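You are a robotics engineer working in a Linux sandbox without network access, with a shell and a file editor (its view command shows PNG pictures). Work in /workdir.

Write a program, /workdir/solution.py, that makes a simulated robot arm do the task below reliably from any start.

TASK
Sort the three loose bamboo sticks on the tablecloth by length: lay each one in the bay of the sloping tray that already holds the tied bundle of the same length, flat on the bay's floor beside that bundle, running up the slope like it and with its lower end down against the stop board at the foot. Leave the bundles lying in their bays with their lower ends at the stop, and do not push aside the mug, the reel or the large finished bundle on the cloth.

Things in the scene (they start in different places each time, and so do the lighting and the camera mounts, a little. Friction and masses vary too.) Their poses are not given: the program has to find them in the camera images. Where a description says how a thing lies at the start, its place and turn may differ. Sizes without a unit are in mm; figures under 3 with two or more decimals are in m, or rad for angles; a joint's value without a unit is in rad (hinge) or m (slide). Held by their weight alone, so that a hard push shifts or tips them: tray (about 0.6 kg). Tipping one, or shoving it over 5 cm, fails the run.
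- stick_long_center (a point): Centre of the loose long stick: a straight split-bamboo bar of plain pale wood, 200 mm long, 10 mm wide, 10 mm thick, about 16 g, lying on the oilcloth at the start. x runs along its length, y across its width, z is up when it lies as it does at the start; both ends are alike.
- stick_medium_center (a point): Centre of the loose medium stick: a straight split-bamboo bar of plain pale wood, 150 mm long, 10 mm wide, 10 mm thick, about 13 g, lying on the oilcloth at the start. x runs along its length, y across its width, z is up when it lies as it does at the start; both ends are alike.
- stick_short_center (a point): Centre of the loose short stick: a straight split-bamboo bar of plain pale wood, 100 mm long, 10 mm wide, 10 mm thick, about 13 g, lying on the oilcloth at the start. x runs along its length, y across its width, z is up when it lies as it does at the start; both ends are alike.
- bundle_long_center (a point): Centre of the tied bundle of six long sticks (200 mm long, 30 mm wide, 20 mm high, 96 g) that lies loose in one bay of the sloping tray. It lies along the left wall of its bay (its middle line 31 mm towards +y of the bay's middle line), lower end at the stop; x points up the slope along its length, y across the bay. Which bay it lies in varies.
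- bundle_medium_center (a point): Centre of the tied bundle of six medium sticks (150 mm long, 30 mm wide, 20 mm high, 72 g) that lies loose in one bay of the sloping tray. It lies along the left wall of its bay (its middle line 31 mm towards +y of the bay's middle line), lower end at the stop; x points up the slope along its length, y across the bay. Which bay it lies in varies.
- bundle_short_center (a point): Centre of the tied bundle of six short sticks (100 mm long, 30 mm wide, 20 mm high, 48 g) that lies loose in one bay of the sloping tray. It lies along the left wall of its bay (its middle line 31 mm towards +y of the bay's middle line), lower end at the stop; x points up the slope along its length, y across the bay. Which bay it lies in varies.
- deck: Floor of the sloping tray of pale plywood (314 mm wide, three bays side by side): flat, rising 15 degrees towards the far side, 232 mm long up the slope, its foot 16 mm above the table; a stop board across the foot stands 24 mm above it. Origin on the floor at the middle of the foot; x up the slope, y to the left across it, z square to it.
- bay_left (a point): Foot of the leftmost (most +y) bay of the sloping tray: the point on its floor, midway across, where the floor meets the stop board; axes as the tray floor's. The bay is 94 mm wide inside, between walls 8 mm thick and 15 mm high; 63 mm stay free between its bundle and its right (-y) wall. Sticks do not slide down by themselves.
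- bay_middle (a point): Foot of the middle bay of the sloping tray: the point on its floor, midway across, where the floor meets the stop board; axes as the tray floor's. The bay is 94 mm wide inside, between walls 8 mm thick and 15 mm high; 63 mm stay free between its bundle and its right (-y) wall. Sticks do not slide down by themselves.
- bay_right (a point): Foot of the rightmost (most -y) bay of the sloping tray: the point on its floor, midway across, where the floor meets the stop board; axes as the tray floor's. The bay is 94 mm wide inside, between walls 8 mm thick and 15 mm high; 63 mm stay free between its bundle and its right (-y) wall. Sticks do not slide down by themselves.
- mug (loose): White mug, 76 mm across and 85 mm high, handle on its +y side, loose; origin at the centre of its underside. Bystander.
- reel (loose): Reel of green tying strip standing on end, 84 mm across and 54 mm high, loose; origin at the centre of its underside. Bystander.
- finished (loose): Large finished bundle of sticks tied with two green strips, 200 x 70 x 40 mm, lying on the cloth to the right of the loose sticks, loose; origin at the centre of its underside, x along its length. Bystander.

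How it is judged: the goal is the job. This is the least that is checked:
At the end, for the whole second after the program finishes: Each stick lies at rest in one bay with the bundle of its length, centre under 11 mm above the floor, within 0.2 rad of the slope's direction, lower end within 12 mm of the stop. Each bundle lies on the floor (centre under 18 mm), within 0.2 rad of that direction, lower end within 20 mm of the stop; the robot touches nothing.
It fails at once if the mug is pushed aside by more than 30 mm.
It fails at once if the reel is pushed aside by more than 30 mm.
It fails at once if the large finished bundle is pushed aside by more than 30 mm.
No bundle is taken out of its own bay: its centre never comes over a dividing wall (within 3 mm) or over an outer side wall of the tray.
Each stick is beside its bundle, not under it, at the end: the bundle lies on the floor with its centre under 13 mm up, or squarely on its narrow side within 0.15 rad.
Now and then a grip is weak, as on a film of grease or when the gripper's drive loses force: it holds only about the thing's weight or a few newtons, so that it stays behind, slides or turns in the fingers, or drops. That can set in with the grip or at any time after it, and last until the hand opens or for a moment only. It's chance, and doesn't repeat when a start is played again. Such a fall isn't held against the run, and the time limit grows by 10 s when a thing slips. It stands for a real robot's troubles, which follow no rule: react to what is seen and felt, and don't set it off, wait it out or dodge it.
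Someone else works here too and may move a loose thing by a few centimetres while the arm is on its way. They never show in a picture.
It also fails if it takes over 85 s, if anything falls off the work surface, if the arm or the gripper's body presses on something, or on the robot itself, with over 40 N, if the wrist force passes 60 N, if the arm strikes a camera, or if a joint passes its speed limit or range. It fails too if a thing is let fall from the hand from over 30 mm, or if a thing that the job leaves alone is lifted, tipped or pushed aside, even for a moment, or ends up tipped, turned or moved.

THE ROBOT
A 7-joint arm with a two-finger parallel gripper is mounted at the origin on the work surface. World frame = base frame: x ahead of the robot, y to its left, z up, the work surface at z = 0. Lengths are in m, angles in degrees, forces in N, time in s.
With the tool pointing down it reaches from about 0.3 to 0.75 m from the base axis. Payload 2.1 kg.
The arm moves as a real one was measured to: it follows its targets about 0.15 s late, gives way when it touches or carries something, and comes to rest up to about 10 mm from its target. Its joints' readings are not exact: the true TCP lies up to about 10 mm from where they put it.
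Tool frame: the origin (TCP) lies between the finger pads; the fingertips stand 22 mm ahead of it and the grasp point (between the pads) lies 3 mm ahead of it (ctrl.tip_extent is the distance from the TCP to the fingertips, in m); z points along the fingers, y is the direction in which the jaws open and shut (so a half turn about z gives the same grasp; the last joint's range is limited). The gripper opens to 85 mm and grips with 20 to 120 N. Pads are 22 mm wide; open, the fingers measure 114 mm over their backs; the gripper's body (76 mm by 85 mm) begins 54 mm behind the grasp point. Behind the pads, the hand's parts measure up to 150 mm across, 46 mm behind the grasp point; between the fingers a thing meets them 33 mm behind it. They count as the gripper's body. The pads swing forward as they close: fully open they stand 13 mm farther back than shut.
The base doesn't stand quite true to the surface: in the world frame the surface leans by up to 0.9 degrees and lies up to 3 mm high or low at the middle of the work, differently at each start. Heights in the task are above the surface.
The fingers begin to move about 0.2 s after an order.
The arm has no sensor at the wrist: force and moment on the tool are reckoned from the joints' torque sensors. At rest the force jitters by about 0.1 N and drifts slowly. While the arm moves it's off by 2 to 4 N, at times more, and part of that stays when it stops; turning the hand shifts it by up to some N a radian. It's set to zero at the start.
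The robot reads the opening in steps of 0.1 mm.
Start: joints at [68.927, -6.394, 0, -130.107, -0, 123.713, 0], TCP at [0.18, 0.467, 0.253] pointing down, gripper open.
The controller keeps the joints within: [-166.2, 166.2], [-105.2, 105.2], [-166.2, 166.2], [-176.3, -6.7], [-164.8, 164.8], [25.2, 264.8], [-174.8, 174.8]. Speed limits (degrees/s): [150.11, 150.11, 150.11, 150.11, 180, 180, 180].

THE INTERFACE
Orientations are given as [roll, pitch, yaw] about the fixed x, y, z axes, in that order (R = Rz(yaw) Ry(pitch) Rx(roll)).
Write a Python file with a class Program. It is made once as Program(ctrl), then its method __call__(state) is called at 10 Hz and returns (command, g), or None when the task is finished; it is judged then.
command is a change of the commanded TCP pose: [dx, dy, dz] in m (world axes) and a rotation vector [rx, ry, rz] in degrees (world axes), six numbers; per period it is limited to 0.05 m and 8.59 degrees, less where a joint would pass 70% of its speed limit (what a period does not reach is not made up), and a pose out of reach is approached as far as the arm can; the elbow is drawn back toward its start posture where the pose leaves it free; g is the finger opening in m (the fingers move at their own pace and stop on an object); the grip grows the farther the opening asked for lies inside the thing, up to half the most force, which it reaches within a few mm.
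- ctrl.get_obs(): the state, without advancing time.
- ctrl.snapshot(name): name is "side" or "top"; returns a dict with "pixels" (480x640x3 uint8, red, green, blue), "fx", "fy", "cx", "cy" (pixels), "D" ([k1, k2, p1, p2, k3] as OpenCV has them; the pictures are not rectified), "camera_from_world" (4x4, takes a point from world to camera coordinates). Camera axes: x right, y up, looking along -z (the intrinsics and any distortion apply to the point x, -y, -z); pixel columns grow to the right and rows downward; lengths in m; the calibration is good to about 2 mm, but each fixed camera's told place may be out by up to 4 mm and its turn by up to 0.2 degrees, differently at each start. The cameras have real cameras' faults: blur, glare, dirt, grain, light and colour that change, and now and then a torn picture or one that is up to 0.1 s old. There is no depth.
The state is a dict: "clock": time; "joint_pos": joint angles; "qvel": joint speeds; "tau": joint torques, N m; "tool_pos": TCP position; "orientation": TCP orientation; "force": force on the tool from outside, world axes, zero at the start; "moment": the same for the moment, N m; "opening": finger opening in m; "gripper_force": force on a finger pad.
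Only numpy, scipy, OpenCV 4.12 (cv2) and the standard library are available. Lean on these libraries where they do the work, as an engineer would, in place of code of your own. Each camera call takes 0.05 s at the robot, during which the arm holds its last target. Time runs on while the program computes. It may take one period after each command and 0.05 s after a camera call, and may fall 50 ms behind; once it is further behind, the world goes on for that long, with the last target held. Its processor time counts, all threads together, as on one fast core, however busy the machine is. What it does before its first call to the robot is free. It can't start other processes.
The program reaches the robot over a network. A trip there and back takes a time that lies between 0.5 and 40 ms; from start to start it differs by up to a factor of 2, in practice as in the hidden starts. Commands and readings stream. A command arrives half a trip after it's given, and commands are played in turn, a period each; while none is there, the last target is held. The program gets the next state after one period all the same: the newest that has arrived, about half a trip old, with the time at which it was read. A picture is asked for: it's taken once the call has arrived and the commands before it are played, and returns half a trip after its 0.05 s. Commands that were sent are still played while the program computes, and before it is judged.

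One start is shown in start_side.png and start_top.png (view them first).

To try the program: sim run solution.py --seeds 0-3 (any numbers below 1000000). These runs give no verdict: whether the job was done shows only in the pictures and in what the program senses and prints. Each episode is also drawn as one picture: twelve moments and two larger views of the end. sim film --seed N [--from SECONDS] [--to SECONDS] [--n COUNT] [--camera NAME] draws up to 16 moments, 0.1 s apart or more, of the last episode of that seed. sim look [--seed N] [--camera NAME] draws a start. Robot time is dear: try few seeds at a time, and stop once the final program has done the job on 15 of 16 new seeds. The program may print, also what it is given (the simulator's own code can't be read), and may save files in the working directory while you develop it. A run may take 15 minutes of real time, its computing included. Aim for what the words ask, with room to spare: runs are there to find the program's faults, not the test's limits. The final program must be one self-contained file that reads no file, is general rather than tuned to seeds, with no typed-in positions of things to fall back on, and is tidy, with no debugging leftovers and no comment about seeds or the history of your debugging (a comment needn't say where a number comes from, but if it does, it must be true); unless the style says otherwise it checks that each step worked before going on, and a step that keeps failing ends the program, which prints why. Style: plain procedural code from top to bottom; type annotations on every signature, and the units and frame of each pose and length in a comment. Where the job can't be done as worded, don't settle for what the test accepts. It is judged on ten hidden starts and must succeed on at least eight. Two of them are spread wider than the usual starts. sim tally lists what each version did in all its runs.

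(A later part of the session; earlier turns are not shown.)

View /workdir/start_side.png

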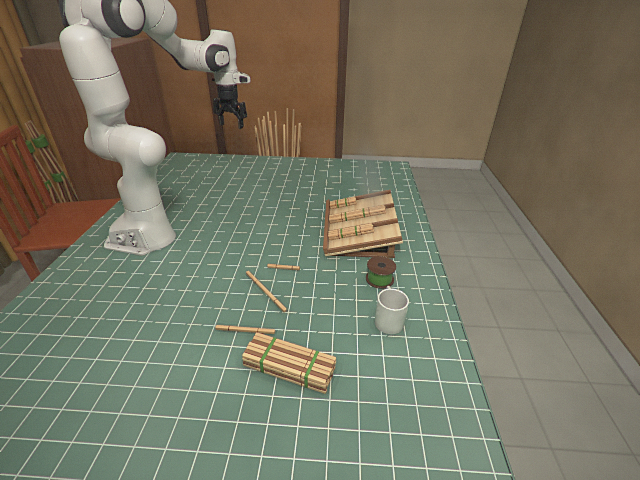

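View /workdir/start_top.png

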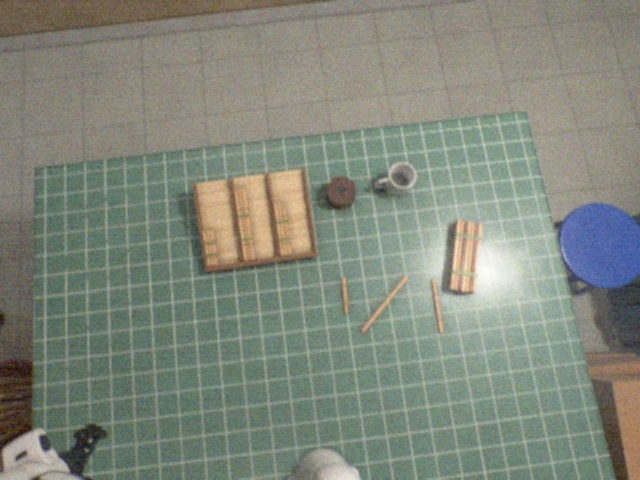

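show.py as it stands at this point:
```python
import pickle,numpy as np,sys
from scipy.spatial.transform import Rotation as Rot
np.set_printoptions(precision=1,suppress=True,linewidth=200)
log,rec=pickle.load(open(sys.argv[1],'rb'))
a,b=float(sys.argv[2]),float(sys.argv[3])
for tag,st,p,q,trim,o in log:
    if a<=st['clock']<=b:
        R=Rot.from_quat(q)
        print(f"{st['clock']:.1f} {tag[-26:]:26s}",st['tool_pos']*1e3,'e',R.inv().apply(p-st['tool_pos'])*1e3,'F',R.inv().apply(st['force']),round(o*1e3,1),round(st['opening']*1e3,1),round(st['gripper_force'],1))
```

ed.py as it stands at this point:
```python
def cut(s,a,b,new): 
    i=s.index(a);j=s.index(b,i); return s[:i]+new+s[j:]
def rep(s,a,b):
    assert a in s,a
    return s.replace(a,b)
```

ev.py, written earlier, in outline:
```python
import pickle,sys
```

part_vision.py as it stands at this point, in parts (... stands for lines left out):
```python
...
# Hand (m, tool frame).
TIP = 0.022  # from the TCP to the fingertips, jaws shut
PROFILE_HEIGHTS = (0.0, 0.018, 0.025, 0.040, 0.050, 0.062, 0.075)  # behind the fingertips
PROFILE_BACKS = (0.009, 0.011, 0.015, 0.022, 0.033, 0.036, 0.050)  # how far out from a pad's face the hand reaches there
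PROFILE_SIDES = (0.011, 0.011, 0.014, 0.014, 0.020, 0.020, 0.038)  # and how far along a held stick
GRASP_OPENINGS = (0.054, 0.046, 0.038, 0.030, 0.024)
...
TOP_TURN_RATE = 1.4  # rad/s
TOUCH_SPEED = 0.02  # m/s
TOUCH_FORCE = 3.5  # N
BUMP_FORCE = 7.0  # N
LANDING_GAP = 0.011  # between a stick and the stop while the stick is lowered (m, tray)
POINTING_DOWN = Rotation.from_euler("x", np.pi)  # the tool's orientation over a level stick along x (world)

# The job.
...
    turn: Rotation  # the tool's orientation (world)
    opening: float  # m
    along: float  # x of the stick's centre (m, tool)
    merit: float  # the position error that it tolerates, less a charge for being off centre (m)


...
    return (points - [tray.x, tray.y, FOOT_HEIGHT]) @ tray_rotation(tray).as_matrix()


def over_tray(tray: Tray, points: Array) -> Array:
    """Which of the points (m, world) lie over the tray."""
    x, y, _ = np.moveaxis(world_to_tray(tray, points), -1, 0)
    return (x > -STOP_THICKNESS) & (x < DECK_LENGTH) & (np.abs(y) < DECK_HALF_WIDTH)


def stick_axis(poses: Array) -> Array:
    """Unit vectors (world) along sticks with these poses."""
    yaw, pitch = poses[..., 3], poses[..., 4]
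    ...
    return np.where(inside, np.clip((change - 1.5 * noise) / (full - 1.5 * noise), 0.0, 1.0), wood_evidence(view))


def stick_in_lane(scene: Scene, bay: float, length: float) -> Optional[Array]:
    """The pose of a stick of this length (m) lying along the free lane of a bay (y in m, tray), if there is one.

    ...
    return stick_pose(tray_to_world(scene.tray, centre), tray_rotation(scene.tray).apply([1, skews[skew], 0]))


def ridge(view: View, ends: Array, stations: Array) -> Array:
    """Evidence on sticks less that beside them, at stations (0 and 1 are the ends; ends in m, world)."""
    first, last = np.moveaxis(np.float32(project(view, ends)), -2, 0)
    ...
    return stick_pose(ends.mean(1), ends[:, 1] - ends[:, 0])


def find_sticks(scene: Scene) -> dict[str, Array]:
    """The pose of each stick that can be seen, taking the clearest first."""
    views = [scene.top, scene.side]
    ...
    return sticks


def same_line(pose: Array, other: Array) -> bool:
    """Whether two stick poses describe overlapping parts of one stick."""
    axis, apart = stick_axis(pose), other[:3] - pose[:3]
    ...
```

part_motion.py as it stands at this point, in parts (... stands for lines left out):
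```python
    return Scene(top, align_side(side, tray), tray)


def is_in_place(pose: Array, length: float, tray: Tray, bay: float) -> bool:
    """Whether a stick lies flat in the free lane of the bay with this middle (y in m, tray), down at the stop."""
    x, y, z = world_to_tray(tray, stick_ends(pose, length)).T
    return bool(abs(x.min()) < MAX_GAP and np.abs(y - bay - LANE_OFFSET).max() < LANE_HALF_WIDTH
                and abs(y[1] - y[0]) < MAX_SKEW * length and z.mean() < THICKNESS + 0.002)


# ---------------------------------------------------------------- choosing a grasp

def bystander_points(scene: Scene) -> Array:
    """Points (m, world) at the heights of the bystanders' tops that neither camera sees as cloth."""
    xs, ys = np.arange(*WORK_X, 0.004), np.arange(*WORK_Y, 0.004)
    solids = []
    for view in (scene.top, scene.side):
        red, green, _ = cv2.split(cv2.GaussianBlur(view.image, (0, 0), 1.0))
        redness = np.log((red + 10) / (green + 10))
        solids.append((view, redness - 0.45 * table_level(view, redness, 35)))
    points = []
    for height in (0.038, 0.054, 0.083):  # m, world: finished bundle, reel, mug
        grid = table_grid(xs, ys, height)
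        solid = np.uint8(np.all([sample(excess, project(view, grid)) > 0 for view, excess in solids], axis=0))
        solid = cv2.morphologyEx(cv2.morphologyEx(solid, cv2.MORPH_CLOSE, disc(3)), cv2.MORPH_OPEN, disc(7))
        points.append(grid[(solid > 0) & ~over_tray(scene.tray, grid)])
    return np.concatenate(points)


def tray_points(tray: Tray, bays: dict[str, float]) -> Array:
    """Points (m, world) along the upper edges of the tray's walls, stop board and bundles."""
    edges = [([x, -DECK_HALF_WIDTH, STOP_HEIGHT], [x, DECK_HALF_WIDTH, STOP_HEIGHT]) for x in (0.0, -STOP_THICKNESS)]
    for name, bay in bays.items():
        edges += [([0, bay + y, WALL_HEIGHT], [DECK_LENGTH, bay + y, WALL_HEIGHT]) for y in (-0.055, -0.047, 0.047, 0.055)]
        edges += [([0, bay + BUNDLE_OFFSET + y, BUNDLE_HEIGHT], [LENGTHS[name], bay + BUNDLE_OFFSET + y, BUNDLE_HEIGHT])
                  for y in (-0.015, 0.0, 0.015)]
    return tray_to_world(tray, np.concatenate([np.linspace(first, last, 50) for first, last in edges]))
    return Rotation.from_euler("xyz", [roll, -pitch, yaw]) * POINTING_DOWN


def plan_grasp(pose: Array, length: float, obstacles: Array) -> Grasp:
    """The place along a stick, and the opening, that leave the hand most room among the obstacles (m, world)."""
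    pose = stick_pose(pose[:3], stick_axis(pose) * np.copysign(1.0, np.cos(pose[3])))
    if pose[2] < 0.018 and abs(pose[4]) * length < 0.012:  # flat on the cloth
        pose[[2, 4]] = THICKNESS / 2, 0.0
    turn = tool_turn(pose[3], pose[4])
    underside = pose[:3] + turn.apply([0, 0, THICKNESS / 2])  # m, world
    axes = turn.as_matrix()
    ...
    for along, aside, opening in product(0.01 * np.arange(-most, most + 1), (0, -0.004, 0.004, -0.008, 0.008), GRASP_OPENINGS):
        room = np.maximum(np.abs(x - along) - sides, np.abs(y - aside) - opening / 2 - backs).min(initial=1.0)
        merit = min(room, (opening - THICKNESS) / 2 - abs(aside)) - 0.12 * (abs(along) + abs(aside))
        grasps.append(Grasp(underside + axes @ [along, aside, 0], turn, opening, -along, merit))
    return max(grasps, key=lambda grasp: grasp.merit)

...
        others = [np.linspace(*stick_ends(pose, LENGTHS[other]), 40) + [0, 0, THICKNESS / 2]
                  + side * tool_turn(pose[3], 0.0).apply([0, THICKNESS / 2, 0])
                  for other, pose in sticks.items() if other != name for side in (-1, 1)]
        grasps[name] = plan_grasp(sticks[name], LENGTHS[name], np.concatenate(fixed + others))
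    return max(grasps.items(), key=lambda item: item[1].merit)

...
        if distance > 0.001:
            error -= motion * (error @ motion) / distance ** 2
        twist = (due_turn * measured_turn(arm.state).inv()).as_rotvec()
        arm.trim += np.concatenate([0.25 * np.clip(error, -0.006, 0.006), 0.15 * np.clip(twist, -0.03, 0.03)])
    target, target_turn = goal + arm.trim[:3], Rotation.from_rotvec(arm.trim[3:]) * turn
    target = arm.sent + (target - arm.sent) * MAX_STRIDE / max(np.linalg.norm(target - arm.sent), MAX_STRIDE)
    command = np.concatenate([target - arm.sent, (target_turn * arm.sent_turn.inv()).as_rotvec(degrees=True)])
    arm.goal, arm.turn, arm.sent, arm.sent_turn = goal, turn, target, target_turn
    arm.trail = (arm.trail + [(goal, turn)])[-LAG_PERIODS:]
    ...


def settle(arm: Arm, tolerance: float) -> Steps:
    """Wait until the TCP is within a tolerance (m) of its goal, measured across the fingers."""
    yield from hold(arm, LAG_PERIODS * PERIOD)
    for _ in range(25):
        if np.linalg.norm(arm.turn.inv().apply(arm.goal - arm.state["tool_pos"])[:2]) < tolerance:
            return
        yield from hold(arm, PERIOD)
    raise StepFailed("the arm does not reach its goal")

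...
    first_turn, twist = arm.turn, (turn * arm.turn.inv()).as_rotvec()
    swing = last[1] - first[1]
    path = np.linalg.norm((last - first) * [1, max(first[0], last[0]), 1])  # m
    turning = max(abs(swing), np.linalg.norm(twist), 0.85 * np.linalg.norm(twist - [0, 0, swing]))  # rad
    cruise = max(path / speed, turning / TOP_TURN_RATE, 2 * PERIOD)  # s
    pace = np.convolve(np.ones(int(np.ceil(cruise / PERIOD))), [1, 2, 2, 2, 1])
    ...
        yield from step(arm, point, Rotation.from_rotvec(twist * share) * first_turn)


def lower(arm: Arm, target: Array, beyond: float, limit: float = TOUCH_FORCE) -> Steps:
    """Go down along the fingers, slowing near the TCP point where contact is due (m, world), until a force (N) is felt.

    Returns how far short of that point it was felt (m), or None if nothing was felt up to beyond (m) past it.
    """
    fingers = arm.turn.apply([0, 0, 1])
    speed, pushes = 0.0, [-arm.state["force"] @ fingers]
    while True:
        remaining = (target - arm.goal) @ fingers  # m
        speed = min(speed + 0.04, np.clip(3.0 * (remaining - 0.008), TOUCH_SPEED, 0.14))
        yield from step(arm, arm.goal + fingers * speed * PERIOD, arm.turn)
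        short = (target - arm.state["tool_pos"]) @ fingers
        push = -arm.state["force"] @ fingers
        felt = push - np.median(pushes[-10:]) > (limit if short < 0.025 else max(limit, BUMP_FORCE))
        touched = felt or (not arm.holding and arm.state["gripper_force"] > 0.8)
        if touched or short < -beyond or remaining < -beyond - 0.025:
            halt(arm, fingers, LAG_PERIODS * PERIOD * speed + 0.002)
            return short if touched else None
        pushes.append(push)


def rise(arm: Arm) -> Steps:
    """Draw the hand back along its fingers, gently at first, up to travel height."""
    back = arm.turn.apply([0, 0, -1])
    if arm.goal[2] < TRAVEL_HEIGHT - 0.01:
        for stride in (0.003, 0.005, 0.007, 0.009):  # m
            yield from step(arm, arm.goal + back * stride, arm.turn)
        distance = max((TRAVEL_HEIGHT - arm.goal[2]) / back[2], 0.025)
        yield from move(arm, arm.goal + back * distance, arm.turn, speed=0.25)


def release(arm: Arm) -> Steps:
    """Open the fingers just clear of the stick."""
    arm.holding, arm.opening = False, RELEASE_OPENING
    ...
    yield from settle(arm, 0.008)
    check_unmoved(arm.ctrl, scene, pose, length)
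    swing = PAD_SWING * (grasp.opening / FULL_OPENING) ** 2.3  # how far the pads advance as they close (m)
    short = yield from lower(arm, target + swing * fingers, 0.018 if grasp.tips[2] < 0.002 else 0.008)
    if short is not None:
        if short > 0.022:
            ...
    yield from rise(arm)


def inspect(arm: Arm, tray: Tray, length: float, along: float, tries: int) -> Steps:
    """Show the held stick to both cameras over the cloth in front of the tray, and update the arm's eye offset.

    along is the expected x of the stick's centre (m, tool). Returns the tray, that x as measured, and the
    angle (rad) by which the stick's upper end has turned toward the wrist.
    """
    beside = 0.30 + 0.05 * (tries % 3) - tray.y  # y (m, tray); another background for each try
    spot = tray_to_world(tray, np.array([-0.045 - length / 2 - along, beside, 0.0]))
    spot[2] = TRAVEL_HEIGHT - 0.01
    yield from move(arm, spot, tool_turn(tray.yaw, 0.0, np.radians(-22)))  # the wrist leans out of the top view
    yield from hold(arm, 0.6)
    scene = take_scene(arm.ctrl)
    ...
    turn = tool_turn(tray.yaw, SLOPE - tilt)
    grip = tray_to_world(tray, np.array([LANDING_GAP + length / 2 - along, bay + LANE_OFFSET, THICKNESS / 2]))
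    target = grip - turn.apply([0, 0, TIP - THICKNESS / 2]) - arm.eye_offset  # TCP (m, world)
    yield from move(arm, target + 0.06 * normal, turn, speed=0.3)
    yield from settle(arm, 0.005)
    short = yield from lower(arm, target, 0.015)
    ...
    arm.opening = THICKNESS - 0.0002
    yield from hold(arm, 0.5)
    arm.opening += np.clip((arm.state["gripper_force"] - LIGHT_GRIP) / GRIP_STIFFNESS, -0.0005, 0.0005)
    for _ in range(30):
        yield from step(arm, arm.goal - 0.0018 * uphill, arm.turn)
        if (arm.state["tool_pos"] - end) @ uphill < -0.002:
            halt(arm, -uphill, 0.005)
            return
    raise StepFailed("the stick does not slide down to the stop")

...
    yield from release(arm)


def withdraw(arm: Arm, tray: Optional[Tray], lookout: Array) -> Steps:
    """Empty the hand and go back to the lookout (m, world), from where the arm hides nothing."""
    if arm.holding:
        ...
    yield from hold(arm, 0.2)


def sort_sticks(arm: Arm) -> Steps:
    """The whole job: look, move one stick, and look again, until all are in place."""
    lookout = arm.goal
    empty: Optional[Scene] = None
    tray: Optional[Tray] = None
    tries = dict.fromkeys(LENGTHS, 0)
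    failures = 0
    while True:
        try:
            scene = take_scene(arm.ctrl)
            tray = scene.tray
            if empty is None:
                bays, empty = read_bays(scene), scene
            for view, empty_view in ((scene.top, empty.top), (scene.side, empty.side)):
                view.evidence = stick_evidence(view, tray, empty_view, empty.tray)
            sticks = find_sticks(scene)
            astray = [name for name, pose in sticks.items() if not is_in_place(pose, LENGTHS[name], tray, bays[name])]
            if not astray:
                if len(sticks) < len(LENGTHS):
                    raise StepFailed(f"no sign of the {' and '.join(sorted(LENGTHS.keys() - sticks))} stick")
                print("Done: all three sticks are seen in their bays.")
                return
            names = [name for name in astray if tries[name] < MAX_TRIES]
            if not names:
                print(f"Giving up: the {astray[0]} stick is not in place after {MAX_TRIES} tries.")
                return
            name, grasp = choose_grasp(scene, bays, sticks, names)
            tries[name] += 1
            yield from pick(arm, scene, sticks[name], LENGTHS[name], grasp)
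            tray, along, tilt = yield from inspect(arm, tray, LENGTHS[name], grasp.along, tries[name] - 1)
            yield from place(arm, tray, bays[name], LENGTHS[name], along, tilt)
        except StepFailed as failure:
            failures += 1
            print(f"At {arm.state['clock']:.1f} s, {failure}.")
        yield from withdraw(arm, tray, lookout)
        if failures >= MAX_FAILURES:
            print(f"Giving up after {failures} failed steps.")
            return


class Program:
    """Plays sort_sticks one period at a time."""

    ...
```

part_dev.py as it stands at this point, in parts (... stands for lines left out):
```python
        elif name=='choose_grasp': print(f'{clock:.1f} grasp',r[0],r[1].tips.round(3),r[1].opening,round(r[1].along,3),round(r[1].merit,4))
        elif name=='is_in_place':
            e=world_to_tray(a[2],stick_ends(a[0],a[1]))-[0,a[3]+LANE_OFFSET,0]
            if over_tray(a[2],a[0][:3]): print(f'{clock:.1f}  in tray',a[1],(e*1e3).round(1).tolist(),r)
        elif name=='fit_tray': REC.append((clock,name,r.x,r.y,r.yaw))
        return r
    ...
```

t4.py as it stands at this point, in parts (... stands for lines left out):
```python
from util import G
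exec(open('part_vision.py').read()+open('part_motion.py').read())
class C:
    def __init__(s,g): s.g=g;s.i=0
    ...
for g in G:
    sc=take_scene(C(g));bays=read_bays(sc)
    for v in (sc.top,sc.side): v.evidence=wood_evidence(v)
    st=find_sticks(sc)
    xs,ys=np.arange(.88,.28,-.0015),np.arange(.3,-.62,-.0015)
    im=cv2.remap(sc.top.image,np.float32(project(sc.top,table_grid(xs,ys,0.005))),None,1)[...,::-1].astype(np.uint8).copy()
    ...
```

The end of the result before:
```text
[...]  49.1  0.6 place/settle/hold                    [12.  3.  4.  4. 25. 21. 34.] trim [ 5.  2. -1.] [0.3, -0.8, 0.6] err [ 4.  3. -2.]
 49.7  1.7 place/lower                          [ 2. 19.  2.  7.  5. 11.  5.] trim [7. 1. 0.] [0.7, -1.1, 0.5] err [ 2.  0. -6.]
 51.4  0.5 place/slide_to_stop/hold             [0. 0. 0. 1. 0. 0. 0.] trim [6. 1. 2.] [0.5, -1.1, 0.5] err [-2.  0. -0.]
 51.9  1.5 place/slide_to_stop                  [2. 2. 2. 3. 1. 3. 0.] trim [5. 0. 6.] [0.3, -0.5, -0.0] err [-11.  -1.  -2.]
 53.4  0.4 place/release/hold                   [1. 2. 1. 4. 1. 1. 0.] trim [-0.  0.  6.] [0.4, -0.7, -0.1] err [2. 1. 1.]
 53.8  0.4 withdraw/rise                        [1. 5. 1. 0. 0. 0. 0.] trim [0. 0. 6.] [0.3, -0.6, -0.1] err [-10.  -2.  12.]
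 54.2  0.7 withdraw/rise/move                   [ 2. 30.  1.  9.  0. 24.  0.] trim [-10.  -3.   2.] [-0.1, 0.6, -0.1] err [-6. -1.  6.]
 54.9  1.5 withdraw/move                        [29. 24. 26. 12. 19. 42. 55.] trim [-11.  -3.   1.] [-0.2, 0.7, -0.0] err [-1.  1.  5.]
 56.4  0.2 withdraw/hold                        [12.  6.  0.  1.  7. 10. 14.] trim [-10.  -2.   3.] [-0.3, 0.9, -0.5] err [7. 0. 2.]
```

```bash
cd /workdir; python3 show.py data/r_438_270.pkl 21.6 23.3
```

```text
21.6 pick/lower                 [ 508.  -159.    21.4] e [-1.1  0.3  5.4] F [-1.6  1.3  0.8] 54.0 54.0 0.0
21.7 pick/lower                 [ 507.8 -158.9   19.5] e [-1.   0.5  5.4] F [-0.3  1.6 -0.1] 54.0 54.0 0.0
21.8 pick/hold                  [ 507.9 -158.9   18.6] e [-1.   0.4 -2.7] F [ -3.1  -4.3 -12.1] 0.0 54.0 6.2
21.9 pick/hold                  [ 507.9 -159.    18.7] e [-1.   0.4 -2.7] F [ -2.7  -4.3 -11. ] 0.0 54.0 5.4
22.0 pick/hold                  [ 508.2 -159.2   19. ] e [-1.1 -0.  -2.4] F [0.3 1.1 0.7] 0.0 54.0 0.0
22.1 pick/hold                  [ 510.7 -161.3   20.6] e [-1.3 -3.2 -0.7] F [-2.2  1.6  1.2] 0.0 40.8 0.6
22.2 pick/hold                  [ 512.3 -163.1   21.9] e [-1.2 -5.7  0.5] F [-1.1  2.9 -0.9] 0.0 25.7 1.2
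22.3 pick/hold                  [ 512.8 -163.8   22.2] e [-1.  -6.5  0.8] F [ 0.4  2.3 -0.9] 0.0 10.7 0.9
22.4 pick/hold                  [ 512.8 -163.3   22.4] e [-1.3 -6.2  1. ] F [-1.2  0.  -1.5] 0.0 7.9 61.2
22.5 pick/rise                  [ 512.8 -162.9   22.4] e [-1.6 -5.8 -2. ] F [-2.   1.1 -3.7] 0.0 7.9 61.5
22.6 pick/rise                  [ 512.4 -162.1   22.1] e [-1.9 -5.  -7.3] F [-2.5  0.7 -9.7] 0.0 9.4 25.5
22.7 pick/rise                  [ 511.7 -160.6   22.3] e [ -2.5  -3.5 -14.1] F [-0.8  1.3 -0.4] 0.0 9.9 1.7
22.8 pick/rise                  [ 510.5 -159.3   22.8] e [ -2.6  -1.7 -22.6] F [0.  0.3 2.2] 0.0 9.9 0.6
22.9 pick/rise/move             [ 510.6 -159.3   26. ] e [ -2.7  -1.8 -22.4] F [0.7 1.6 2.5] 0.0 9.9 0.7
23.0 pick/rise/move             [ 511.4 -159.8   33.3] e [ -2.8  -2.7 -24.6] F [-0.3  2.3  3.3] 0.0 8.7 0.0
23.1 withdraw/rise              [ 511.1 -160.2   41.7] e [ -2.4  -2.8 -19.1] F [-0.9 -0.   2.5] 0.0 0.0 0.0
23.2 withdraw/rise              [ 509.9 -160.2   49.2] e [ -1.5  -2.  -16.7] F [1.1 0.6 2.3] 0.0 0.0 0.0
```

```bash
cd /workdir; cat part_vision.py part_motion.py > solution.py; python3 - <<'E'
from ed import *
s=open('solution.py').read()
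s=rep(s,"DBG=[]\n","")
s=cut(s,'def stick_in_lane(','def ridge(','''def stick_in_lane(scene: Scene, bay: float) -> Optional[tuple[str, Array]]:
    """The name and pose of the stick that lies along the free lane of a bay (y in m, tray), if there is one.

    Pale wood on pale wood looks different in every light, but a stick changes the picture in the same way all
    along its length. So this looks for the stretch of the lane where one cross-section best explains the change.
    """
    cell = 0.001  # m
    xs, ys = np.arange(-0.02, DECK_LENGTH + 0.03, cell), np.arange(-0.027, 0.028, 0.003)  # m, tray
    pivot = 0.075  # x about which the strips are skewed (m, tray)
    skews = np.linspace(-0.24, 0.24, 25)  # rad
    grids = np.stack([table_grid(xs, bay + LANE_OFFSET + ys, 0.7 * THICKNESS)] * len(skews))  # m, tray
    grids[..., 1] += skews[:, None, None] * (xs[:, None] - pivot)
    sums = []
    for view, weight in ((scene.top, 1.0), (scene.side, 0.5)):
        pixels = project(view, tray_to_world(scene.tray, grids))
        strips = np.stack([sample(colour, pixels) for colour in cv2.split(view.change)], -1)
        energy = np.sum(strips[len(skews) // 2] ** 2) + 0.02 ** 2 * strips[0].size
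        sums.append(np.cumsum(strips, axis=1) * np.float32(np.sqrt(weight / energy)))
    sums = np.stack(sums, 2)  # skew x along x camera x across x colour
    best, found = LANE_SHARE, None
    for name, length in LENGTHS.items():
        count = round(length / cell)
        sections = np.sum((sums[:, count:] - sums[:, :-count]) ** 2, axis=4) / count
        shares = sections.sum((2, 3))  # skew x lower end
        skew, start = np.unravel_index(shares.argmax(), shares.shape)
        if shares[skew, start] > best:
            band = np.sqrt(sections[skew, start, 0] / sections[skew, start, 0].max())
            x = xs[start] + length / 2
            y = bay + LANE_OFFSET + np.average(ys, weights=np.clip(band - 0.12, 0.0, 0.2)) + skews[skew] * (x - pivot)
            centre = tray_to_world(scene.tray, np.array([x, y, THICKNESS / 2]))
            best = shares[skew, start]
            found = name, stick_pose(centre, tray_rotation(scene.tray).apply([1, skews[skew], 0]))
    return found


''')
s=cut(s,'def find_sticks(','def same_line','''def search_sticks(scene: Scene, names: list[str]) -> dict[str, Array]:
    """The poses of those of the named sticks that show anywhere in the evidence, taking the clearest first."""
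    views = [scene.top, scene.side]
    candidates = [stick_candidates(view, scene.tray) for view in views]
    fits = []
    for name, (view, poses) in product(names, zip(views, candidates)):
        if len(poses) == 0:
            continue
        length = LENGTHS[name]
        flat = poses[np.argmax(stick_score([view], poses, length))]
        pose = fit_stick(views, lifted_copies(view, flat, length), flat, length)
        witnesses = [scene.top] if over_tray(scene.tray, pose[:3]) else views  # walls hide much from the side
        if is_seen(witnesses, pose, length) and stick_ends(pose, length)[:, 2].min() > -0.015:
            fits.append((stick_score(views, pose[None], length)[0], name, pose))
    sticks = {}
    for _, name, pose in sorted(fits, key=lambda fit: -fit[0]):
        if name not in sticks and not any(same_line(pose, other) for other in sticks.values()):
            sticks[name] = pose
    return sticks


''')
s=rep(s,'''def is_in_place(pose: Array, length: float, tray: Tray, bay: float) -> bool:
    """Whether a stick lies flat in the free lane of the bay with this middle (y in m, tray), down at the stop."""
    x, y, z = world_to_tray(tray, stick_ends(pose, length)).T
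    return bool(abs(x.min()) < MAX_GAP and np.abs(y - bay - LANE_OFFSET).max() < LANE_HALF_WIDTH
                and abs(y[1] - y[0]) < MAX_SKEW * length and z.mean() < THICKNESS + 0.002)
''','''def find_sticks(scene: Scene, empty: Scene, handled: list[str]) -> dict[str, Array]:
    """The pose of each stick that can be seen; only those already handled can be in the tray's lanes."""
    for view, empty_view in ((scene.top, empty.top), (scene.side, empty.side)):
        view.change = tray_change(view, scene.tray, empty_view, empty.tray)
        view.evidence = stick_evidence(view, scene.tray)
    in_lanes = [stick_in_lane(scene, bay) for bay in BAY_MIDDLES] if handled else []
    sticks = {found[0]: found[1] for found in in_lanes if found is not None and found[0] in handled}
    for view, (name, pose) in product((scene.top, scene.side), sticks.items()):
        first, last = np.round(project(view, stick_ends(pose, LENGTHS[name]))).astype(int).tolist()
        cv2.line(view.evidence, first, last, 0.0, 11)  # accounted for
    missing = [name for name in LENGTHS if name not in sticks]
    return {**sticks, **search_sticks(scene, missing)} if missing else sticks


def is_in_place(pose: Array, length: float, tray: Tray, bay: float, max_gap: float) -> bool:
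    """Whether a stick lies flat in the free lane of a bay (y in m, tray), within max_gap (m) of the stop."""
    x, y, z = world_to_tray(tray, stick_ends(pose, length)).T
    return bool(-MAX_GAP < x.min() < max_gap and np.abs(y - bay - LANE_OFFSET).max() < LANE_HALF_WIDTH
                and abs(y[1] - y[0]) < MAX_SKEW * length and z.mean() < THICKNESS)
''')
s=cut(s,'def bystander_points(','def tray_points','''def bystander_points(scene: Scene) -> Array:
    """Points (m, world) at the heights of the bystanders' tops that neither camera sees as cloth."""
    solids = []
    for view in (scene.top, scene.side):
        red, green, _ = cv2.split(cv2.GaussianBlur(view.image, (0, 0), 1.0))
        redness = np.log((red + 10) / (green + 10))
        solid = np.uint8(redness > 0.45 * table_level(view, redness, 35))
        solids.append(cv2.morphologyEx(solid, cv2.MORPH_OPEN, disc(3)))
    top, side = (cv2.morphologyEx(cv2.morphologyEx(solid, cv2.MORPH_CLOSE, disc(5)), cv2.MORPH_OPEN, disc(13))
                 for solid in solids)
    red = np.ascontiguousarray(scene.top.image[..., 0])
    wood = np.uint8((warmth_map(scene.top) > 0.25) & (red > 1.1 * table_level(scene.top, red, 50)))
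    wood = cv2.morphologyEx(cv2.morphologyEx(wood, cv2.MORPH_CLOSE, disc(7)), cv2.MORPH_OPEN, disc(13))
    not_wood = top * (1 - cv2.dilate(wood, disc(15)))
    points = []
    for height, mask in ((0.040, top), (0.054, not_wood), (0.083, not_wood)):  # m, world: bundle, reel, mug
        grid = table_grid(np.arange(*WORK_X, 0.004), np.arange(*WORK_Y, 0.004), height)
        solid = sample(mask, project(scene.top, grid)) & sample(side, project(scene.side, grid))
        points.append(grid[(solid > 0) & ~over_tray(scene.tray, grid, margin=0.05)])
    return np.concatenate(points)


''')
s=cut(s,'def over_tray(','def stick_axis','''def over_tray(tray: Tray, points: Array, margin: float = 0.0) -> Array:
    """Which of the points (m, world) lie over the tray, or within a margin (m) of it."""
    x, y, _ = np.moveaxis(world_to_tray(tray, points), -1, 0)
    return (x > -STOP_THICKNESS - margin) & (x < DECK_LENGTH + margin) & (np.abs(y) < DECK_HALF_WIDTH + margin)


''')
s=cut(s,'def plan_grasp(','    turn = tool_turn(pose[3]','''def resting_pose(pose: Array, length: float, tray: Tray) -> Optional[Array]:
    """A stick's pose made exactly flat on the tray's floor or the cloth, or None if it lies on something else."""
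    ends = stick_ends(pose, length)  # m, world
    in_tray = bool(over_tray(tray, pose[:3]))
    ends = world_to_tray(tray, ends) if in_tray else ends
    if ends[:, 2].max() > 0.018:
        return None
    ends[:, 2] = THICKNESS / 2
    ends = tray_to_world(tray, ends) if in_tray else ends
    return stick_pose(ends.mean(0), ends[1] - ends[0])


def plan_grasp(pose: Array, length: float, tray: Tray, obstacles: Array) -> Grasp:
    """The place on a stick, and the opening, that leave the hand most room among the obstacles (m, world)."""
    pose = stick_pose(pose[:3], stick_axis(pose) * np.copysign(1.0, np.cos(pose[3])))
    flat = resting_pose(pose, length, tray)
    pose, beyond = (pose, 0.005) if flat is None else (flat, 0.018)
''')
s=rep(s,"opening, -along, merit))","opening, -along, beyond, merit))")
s=rep(s,"    merit: float  #","    beyond: float  # how far past that point the fingers may feel for a surface (m)\n    merit: float  #")
s=rep(s,"plan_grasp(sticks[name], LENGTHS[name], np","plan_grasp(sticks[name], LENGTHS[name], scene.tray, np")
s=rep(s,"0.018 if grasp.tips[2] < 0.002 else 0.008)","grasp.beyond)")
s=rep(s,"0.036, 0.050)","0.036, 0.042)")
s=rep(s,'''0.15 * np.clip(twist, -0.03, 0.03)])
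''','''0.15 * np.clip(twist, -0.03, 0.03)])
    elif distance > 0.08:
        arm.trim *= 0.8  # what was learned at the last place does not hold at the next
''')
s=rep(s,'''    for _ in range(25):
        if np.linalg.norm(arm.turn.inv().apply(arm.goal - arm.state["tool_pos"])[:2]) < tolerance:
            return
''','''    for _ in range(30):
        x, y, z = arm.turn.inv().apply(arm.goal - arm.state["tool_pos"])  # m, tool
        if np.hypot(x, y) < tolerance and abs(z) < 2 * tolerance:
            return
''').replace(", measured across the fingers.",", or twice that along the fingers.")
s=rep(s,"0.85 * np.linalg.norm(twist - [0","1.05 * np.linalg.norm(twist - [0")
s=cut(s,'def lower(','def rise(','''def lower(arm: Arm, target: Array, beyond: float, limit: float = TOUCH_FORCE) -> Steps:
    """Go straight toward the TCP point where contact is due (m, world), slowing near it, until a force (N) is felt.

    Returns how far short of that point it was felt (m), or None if nothing was felt up to beyond (m) past it.
    """
    direction = (target - arm.goal) / np.linalg.norm(target - arm.goal)
    speed, pushes = 0.0, [-arm.state["force"] @ direction]
    while True:
        remaining = (target - arm.goal) @ direction  # m
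        speed = min(speed + 0.04, np.clip(3.0 * (remaining - 0.008), TOUCH_SPEED, 0.14))
        yield from step(arm, arm.goal + direction * speed * PERIOD, arm.turn)
        short = (target - arm.state["tool_pos"]) @ direction
        push = -arm.state["force"] @ direction
        felt = push - np.median(pushes[-10:]) > (limit if short < 0.025 else max(limit, BUMP_FORCE))
        touched = felt or (not arm.holding and arm.state["gripper_force"] > 0.8)
        if touched or short < -beyond or remaining < -beyond - 0.025:
            halt(arm, direction, LAG_PERIODS * PERIOD * speed + 0.002)
            return short if touched else None
        pushes.append(push)


def creep(arm: Arm, direction: Array, mark: Array) -> Steps:
    """Move slowly in a direction (world) until the TCP passes a mark (m, world), and halt."""
    while (arm.state["tool_pos"] - mark) @ direction < 0:
        if (arm.goal - mark) @ direction > 0.03:
            halt(arm, direction, 0.03)
            raise StepFailed("the hand is held back")
        yield from step(arm, arm.goal + direction * TOUCH_SPEED * PERIOD, arm.turn)
    halt(arm, direction, 0.005)


''')
s=cut(s,'    beside = 0.30','    yield from move(arm, spot, tool_turn(tray.yaw, 0.0, np','''    spot = free_spot(tray, 0.045 + length / 2 + along, SHOWING_YS[tries % len(SHOWING_YS)])
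''')
s=rep(s,'def inspect(','''def free_spot(tray: Tray, distance: float, y: float) -> Array:
    """A TCP point (m, world) at travel height, a distance (m) before the tray's foot, near y (m, world)."""
    spot = tray_to_world(tray, np.array([-distance, y - tray.y, 0.0]))
    return np.array([spot[0], max(y, np.sqrt(max(NEAREST_REACH ** 2 - spot[0] ** 2, 0.0))), TRAVEL_HEIGHT - 0.01])


def inspect(''')
s=cut(s,'    yield from move(arm, target + 0.06 * normal','def withdraw','''    yield from move(arm, target + 0.06 * normal + 0.012 * uphill, turn, speed=0.3)
    yield from settle(arm, 0.006)
    short = yield from lower(arm, target, 0.015)
    if short is None or short > 0.011:
        raise StepFailed("the stick did not come down on the bay's floor")
    yield from slide_to_stop(arm, target - LANDING_GAP * uphill, uphill, normal)
    yield from release(arm)


def slide_to_stop(arm: Arm, end: Array, uphill: Array, normal: Array) -> Steps:
    """Slide the stick down the slope until the TCP is just past end (m, world), where the stick meets the stop.

    So as not to drag the tray, the fingertips are taken just off the floor and the grip is made so light that
    the pads slip along the stick once it is at the stop.
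    """
    arm.opening = THICKNESS - 0.0002
    landed = arm.state["tool_pos"]  # m, world
    yield from hold(arm, 0.2)
    yield from creep(arm, normal, landed + 0.0015 * normal)
    yield from hold(arm, PERIOD)
    arm.opening += np.clip((arm.state["gripper_force"] - LIGHT_GRIP) / GRIP_STIFFNESS, 0.0, 0.0003)
    arm.goal = arm.goal + normal * (SLIDING_HEIGHT - (arm.goal - landed) @ normal)
    yield from creep(arm, -uphill, end - 0.002 * uphill)


def deliver(arm: Arm, tray: Tray, bay: float, length: float, along: float, tries: int) -> Steps:
    """Inspect the held stick and place it in a bay (y in m, tray); if that fails with the stick still held, once more.

    along is the expected x of the stick's centre (m, tool).
    """
    for again in (False, True):
        try:
            tray, along, tilt = yield from inspect(arm, tray, length, along, tries + again)
            yield from place(arm, tray, bay, length, along, tilt)
            return
        except StepFailed as failure:
            if again or not arm.holding:
                raise
            print(f"At {arm.state['clock']:.1f} s, {failure}; looking at it again.")
        arm.opening = SHUT
        yield from rise(arm)


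def put_down(arm: Arm, tray: Tray) -> Steps:
    """Lay a badly held stick on the cloth before the tray, coming down aslant so that a hanging stick swings flat."""
    arm.opening = SHUT
    yield from rise(arm)
    yield from move(arm, free_spot(tray, 0.19, SHOWING_YS[0]), tool_turn(tray.yaw, 0.0))
    yield from hold(arm, 0.3)
    target = arm.goal + arm.turn.apply([0.05, 0, arm.goal[2] - TIP])  # TCP (m, world)
    arm.opening = THICKNESS - 0.0005
    yield from lower(arm, target, 0.015, BUMP_FORCE)
    yield from release(arm)


''')
s=cut(s,'def sort_sticks(','class Program','''def sort_sticks(arm: Arm) -> Steps:
    """The whole job: look, move one stick, and look again, until all are in place."""
    lookout = arm.goal  # TCP (m, world)
    empty: Optional[Scene] = None
    tray: Optional[Tray] = None
    tries = dict.fromkeys(LENGTHS, 0)
    laid = dict.fromkeys(LENGTHS, 0)
    failures = 0
    while failures < MAX_FAILURES:
        try:
            scene = take_scene(arm.ctrl)
            tray = scene.tray
            if empty is None:
                bays, empty = read_bays(scene), scene
            sticks = find_sticks(scene, empty, [name for name in LENGTHS if tries[name]])
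            late = arm.state["clock"] > LAST_TOUCH_UP
            max_gaps = {name: SHADOWED_GAP if laid[name] > (0 if late else 1) else MAX_GAP for name in LENGTHS}
            astray = [name for name, pose in sticks.items()
                      if not is_in_place(pose, LENGTHS[name], tray, bays[name], max_gaps[name])]
            if not astray and len(sticks) < len(LENGTHS):
                raise StepFailed(f"there is no sign of the {' and '.join(sorted(LENGTHS.keys() - sticks))} stick")
            if not astray:
                print("Done: all three sticks are seen in their bays.")
                return
            names = [name for name in astray if not laid[name]] or astray
            name, grasp = choose_grasp(scene, bays, sticks, names)
            if tries[name] == MAX_TRIES:
                print(f"Giving up: the {name} stick is not in place after {MAX_TRIES} tries.")
                return
            tries[name] += 1
            yield from pick(arm, scene, sticks[name], LENGTHS[name], grasp)
            yield from deliver(arm, tray, bays[name], LENGTHS[name], grasp.along, tries[name] - 1)
            laid[name] += 1
        except StepFailed as failure:
            failures += 1
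            print(f"At {arm.state['clock']:.1f} s, {failure}.")
        yield from withdraw(arm, tray, lookout)
    print(f"Giving up after {failures} failed steps.")


''')
s=cut(s,'MAX_GAP =','MAX_SKEW','''MAX_GAP = 0.009  # as measured between a stick in place and the stop (m, tray)
SHADOWED_GAP = 0.014  # the same for a stick laid twice, or with no time to lay it again: its shadow adds to the reading
LAST_TOUCH_UP = 65.0  # the time after which a stick could not be laid again (s)
''')
s=rep(s,"POINTING_DOWN =","SLIDING_HEIGHT = 0.003  # of the hand above where it landed, while it slides to the stop (m, tray)\nSHOWING_YS = (0.28, 0.23, 0.32)  # where a held stick is shown: another background for each try (m, world)\nNEAREST_REACH = 0.38  # from the base's axis when a stick is shown (m)\nPOINTING_DOWN =")
s=rep(s,"\n\n# Hand (m","\nLANE_SHARE = 0.4  # least share of a lane's change that a stick must explain (1.5 is all, in both cameras)\n\n# Hand (m")
s=rep(s,"LANDING_GAP = 0.011","LANDING_GAP = 0.010")
s=rep(s,"BUMP_FORCE = 7.0  # N","BUMP_FORCE = 7.0  # N; used in fast motion, where the force reading is rougher")
s=rep(s,"""    # how far past that point""","") if False else s
open('solution.py','w').write(s)
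d=open('part_dev.py').read()
d=d.replace("(e*1e3).round(1).tolist(),r)","(e[:,:2]*1e3).round().tolist(),r)")
open('part_dev.py','w').write(d)
E
sed -i "s/exec(open('part_vision.py').read()+open('part_motion.py').read())/exec(open('solution.py').read())/" t4.py ev.py
sed -i 's/for v in (sc.top,sc.side): v.evidence=.*//; s/st=find_sticks(sc)/st=find_sticks(sc,sc,[])/' t4.py; python3 t4.py
cat > t5.py <<'E'
from ev import *
import time
for fn in sys.argv[1:]:
    S=scenes(fn);e=S[0][2];bays=read_bays(e);print(fn)
    for t,ins,sc in S[1:]:
        if ins: continue
        t0=time.process_time();st=find_sticks(sc,e,list(LENGTHS));o=''
        for n,p in sorted(st.items()):
            q=(world_to_tray(sc.tray,stick_ends(p,LENGTHS[n]))-[0,bays[n]+LANE_OFFSET,0])*1e3
            o+=f' | {n[0]} '+('gap %3.0f y %3.0f %3.0f z %3.0f'%(q[0,0],q[0,1],q[1,1],q[:,2].mean()) if over_tray(sc.tray,p[:3]) else str(p))
        print('%5.1f'%t,o,'%.2f'%(time.process_time()-t0))
E
python3 t5.py data/r_*.pkl
```

View /workdir/o.png

```text
data/r_430_269.pkl
 19.5  | l [ 0.61 -0.22  0.01 -0.57 -0.02] | m gap  15 y  -3   0 z   5 | s [ 0.52 -0.23  0.01 -0.35 -0.06] 0.52
 38.7  | l gap   7 y  -3  -7 z   5 | m gap  15 y  -4  -1 z   5 | s [ 0.52 -0.23  0.01 -0.35 -0.06] 0.45
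 57.0  | l gap   7 y  -3  -7 z   5 | m gap  14 y  -4  -1 z   5 | s gap   6 y  -8  -8 z   5 0.37
 74.2  | l [ 0.26  0.35  0.01 -0.19 -0.02] | m gap  14 y  -4  -1 z   5 | s gap   6 y  -8  -8 z   5 0.42
data/r_438_270.pkl
 16.6  | l [ 0.51 -0.16  0.01  0.8   0.  ] | m [ 0.45 -0.38  0.01 -1.53 -0.02] | s [ 0.28  0.31  0.    0.02 -0.02] 0.51
 26.6  | l [ 0.51 -0.16  0.01  0.78 -0.01] | m [ 0.45 -0.38  0.01 -1.53 -0.03] | s [0.28 0.31 0.   0.01 0.  ] 0.47
 45.9  | l gap  -1 y  -8  -8 z   5 | m [ 0.45 -0.38  0.01 -1.53 -0.03] | s [ 0.28  0.31  0.    0.01 -0.01] 0.42
 65.8  | l gap  -1 y  -8  -8 z   5 | m gap  -1 y  -7  -7 z   5 | s [ 0.28  0.31  0.    0.01 -0.01] 0.40
 81.7  | l gap  -1 y  -8  -8 z   5 | m gap  -1 y  -7  -7 z   5 | s gap   0 y -13 -11 z   5 0.37
data/r_503_179.pkl
 18.7  | l [ 0.56 -0.23  0.    1.21  0.02] | m gap  -3 y   0  -3 z   5 | s [ 0.59 -0.1   0.   -0.31 -0.  ] 0.52
 38.1  | l gap  -1 y  -3  -7 z   5 | m gap  -2 y   1  -2 z   5 | s [ 0.59 -0.1   0.   -0.31 -0.01] 0.47
 56.6  | l gap  -1 y  -3  -7 z   5 | m gap  -2 y   0  -3 z   5 | s gap  -2 y  -1  -5 z   5 0.37
data/r_511_260.pkl
 24.3  | l gap   6 y  -6  -6 z   5 | m [ 0.41 -0.14  0.    0.87 -0.01] | s [ 0.39 -0.31  0.    1.2   0.  ] 0.43
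 47.6  | l gap   6 y  -6  -6 z   5 | m gap   2 y  -7  -7 z   5 | s [ 0.39 -0.31  0.    1.2  -0.  ] 0.35
 57.4  | l gap   6 y  -6  -6 z   5 | m gap   2 y  -7  -7 z   5 | s [ 0.39 -0.31  0.    1.2   0.01] 0.36
 66.6  | l gap   7 y -10 -14 z   5 | m gap   2 y  -7  -7 z   5 | s [ 0.39 -0.31  0.    1.2   0.01] 0.37
 75.7  | l gap   7 y -10 -14 z   5 | m gap  -0 y  -8  -8 z   5 | s [ 0.39 -0.31  0.    1.2   0.  ] 0.37
data/r_584_161.pkl
 18.4  | l [ 0.62 -0.32  0.   -0.71  0.01] | m [ 0.56 -0.04  0.   -0.57  0.01] | s gap  -1 y -10 -10 z   5 0.48
 38.1  | l [ 0.62 -0.32  0.   -0.71  0.01] | m gap  -1 y  -6  -6 z   5 | s gap  -1 y -10 -10 z   5 0.43
 58.5  | l gap  -2 y -11 -11 z   5 | m gap  -1 y  -7  -7 z   5 | s gap  -1 y  -9 -11 z   5 0.39
```

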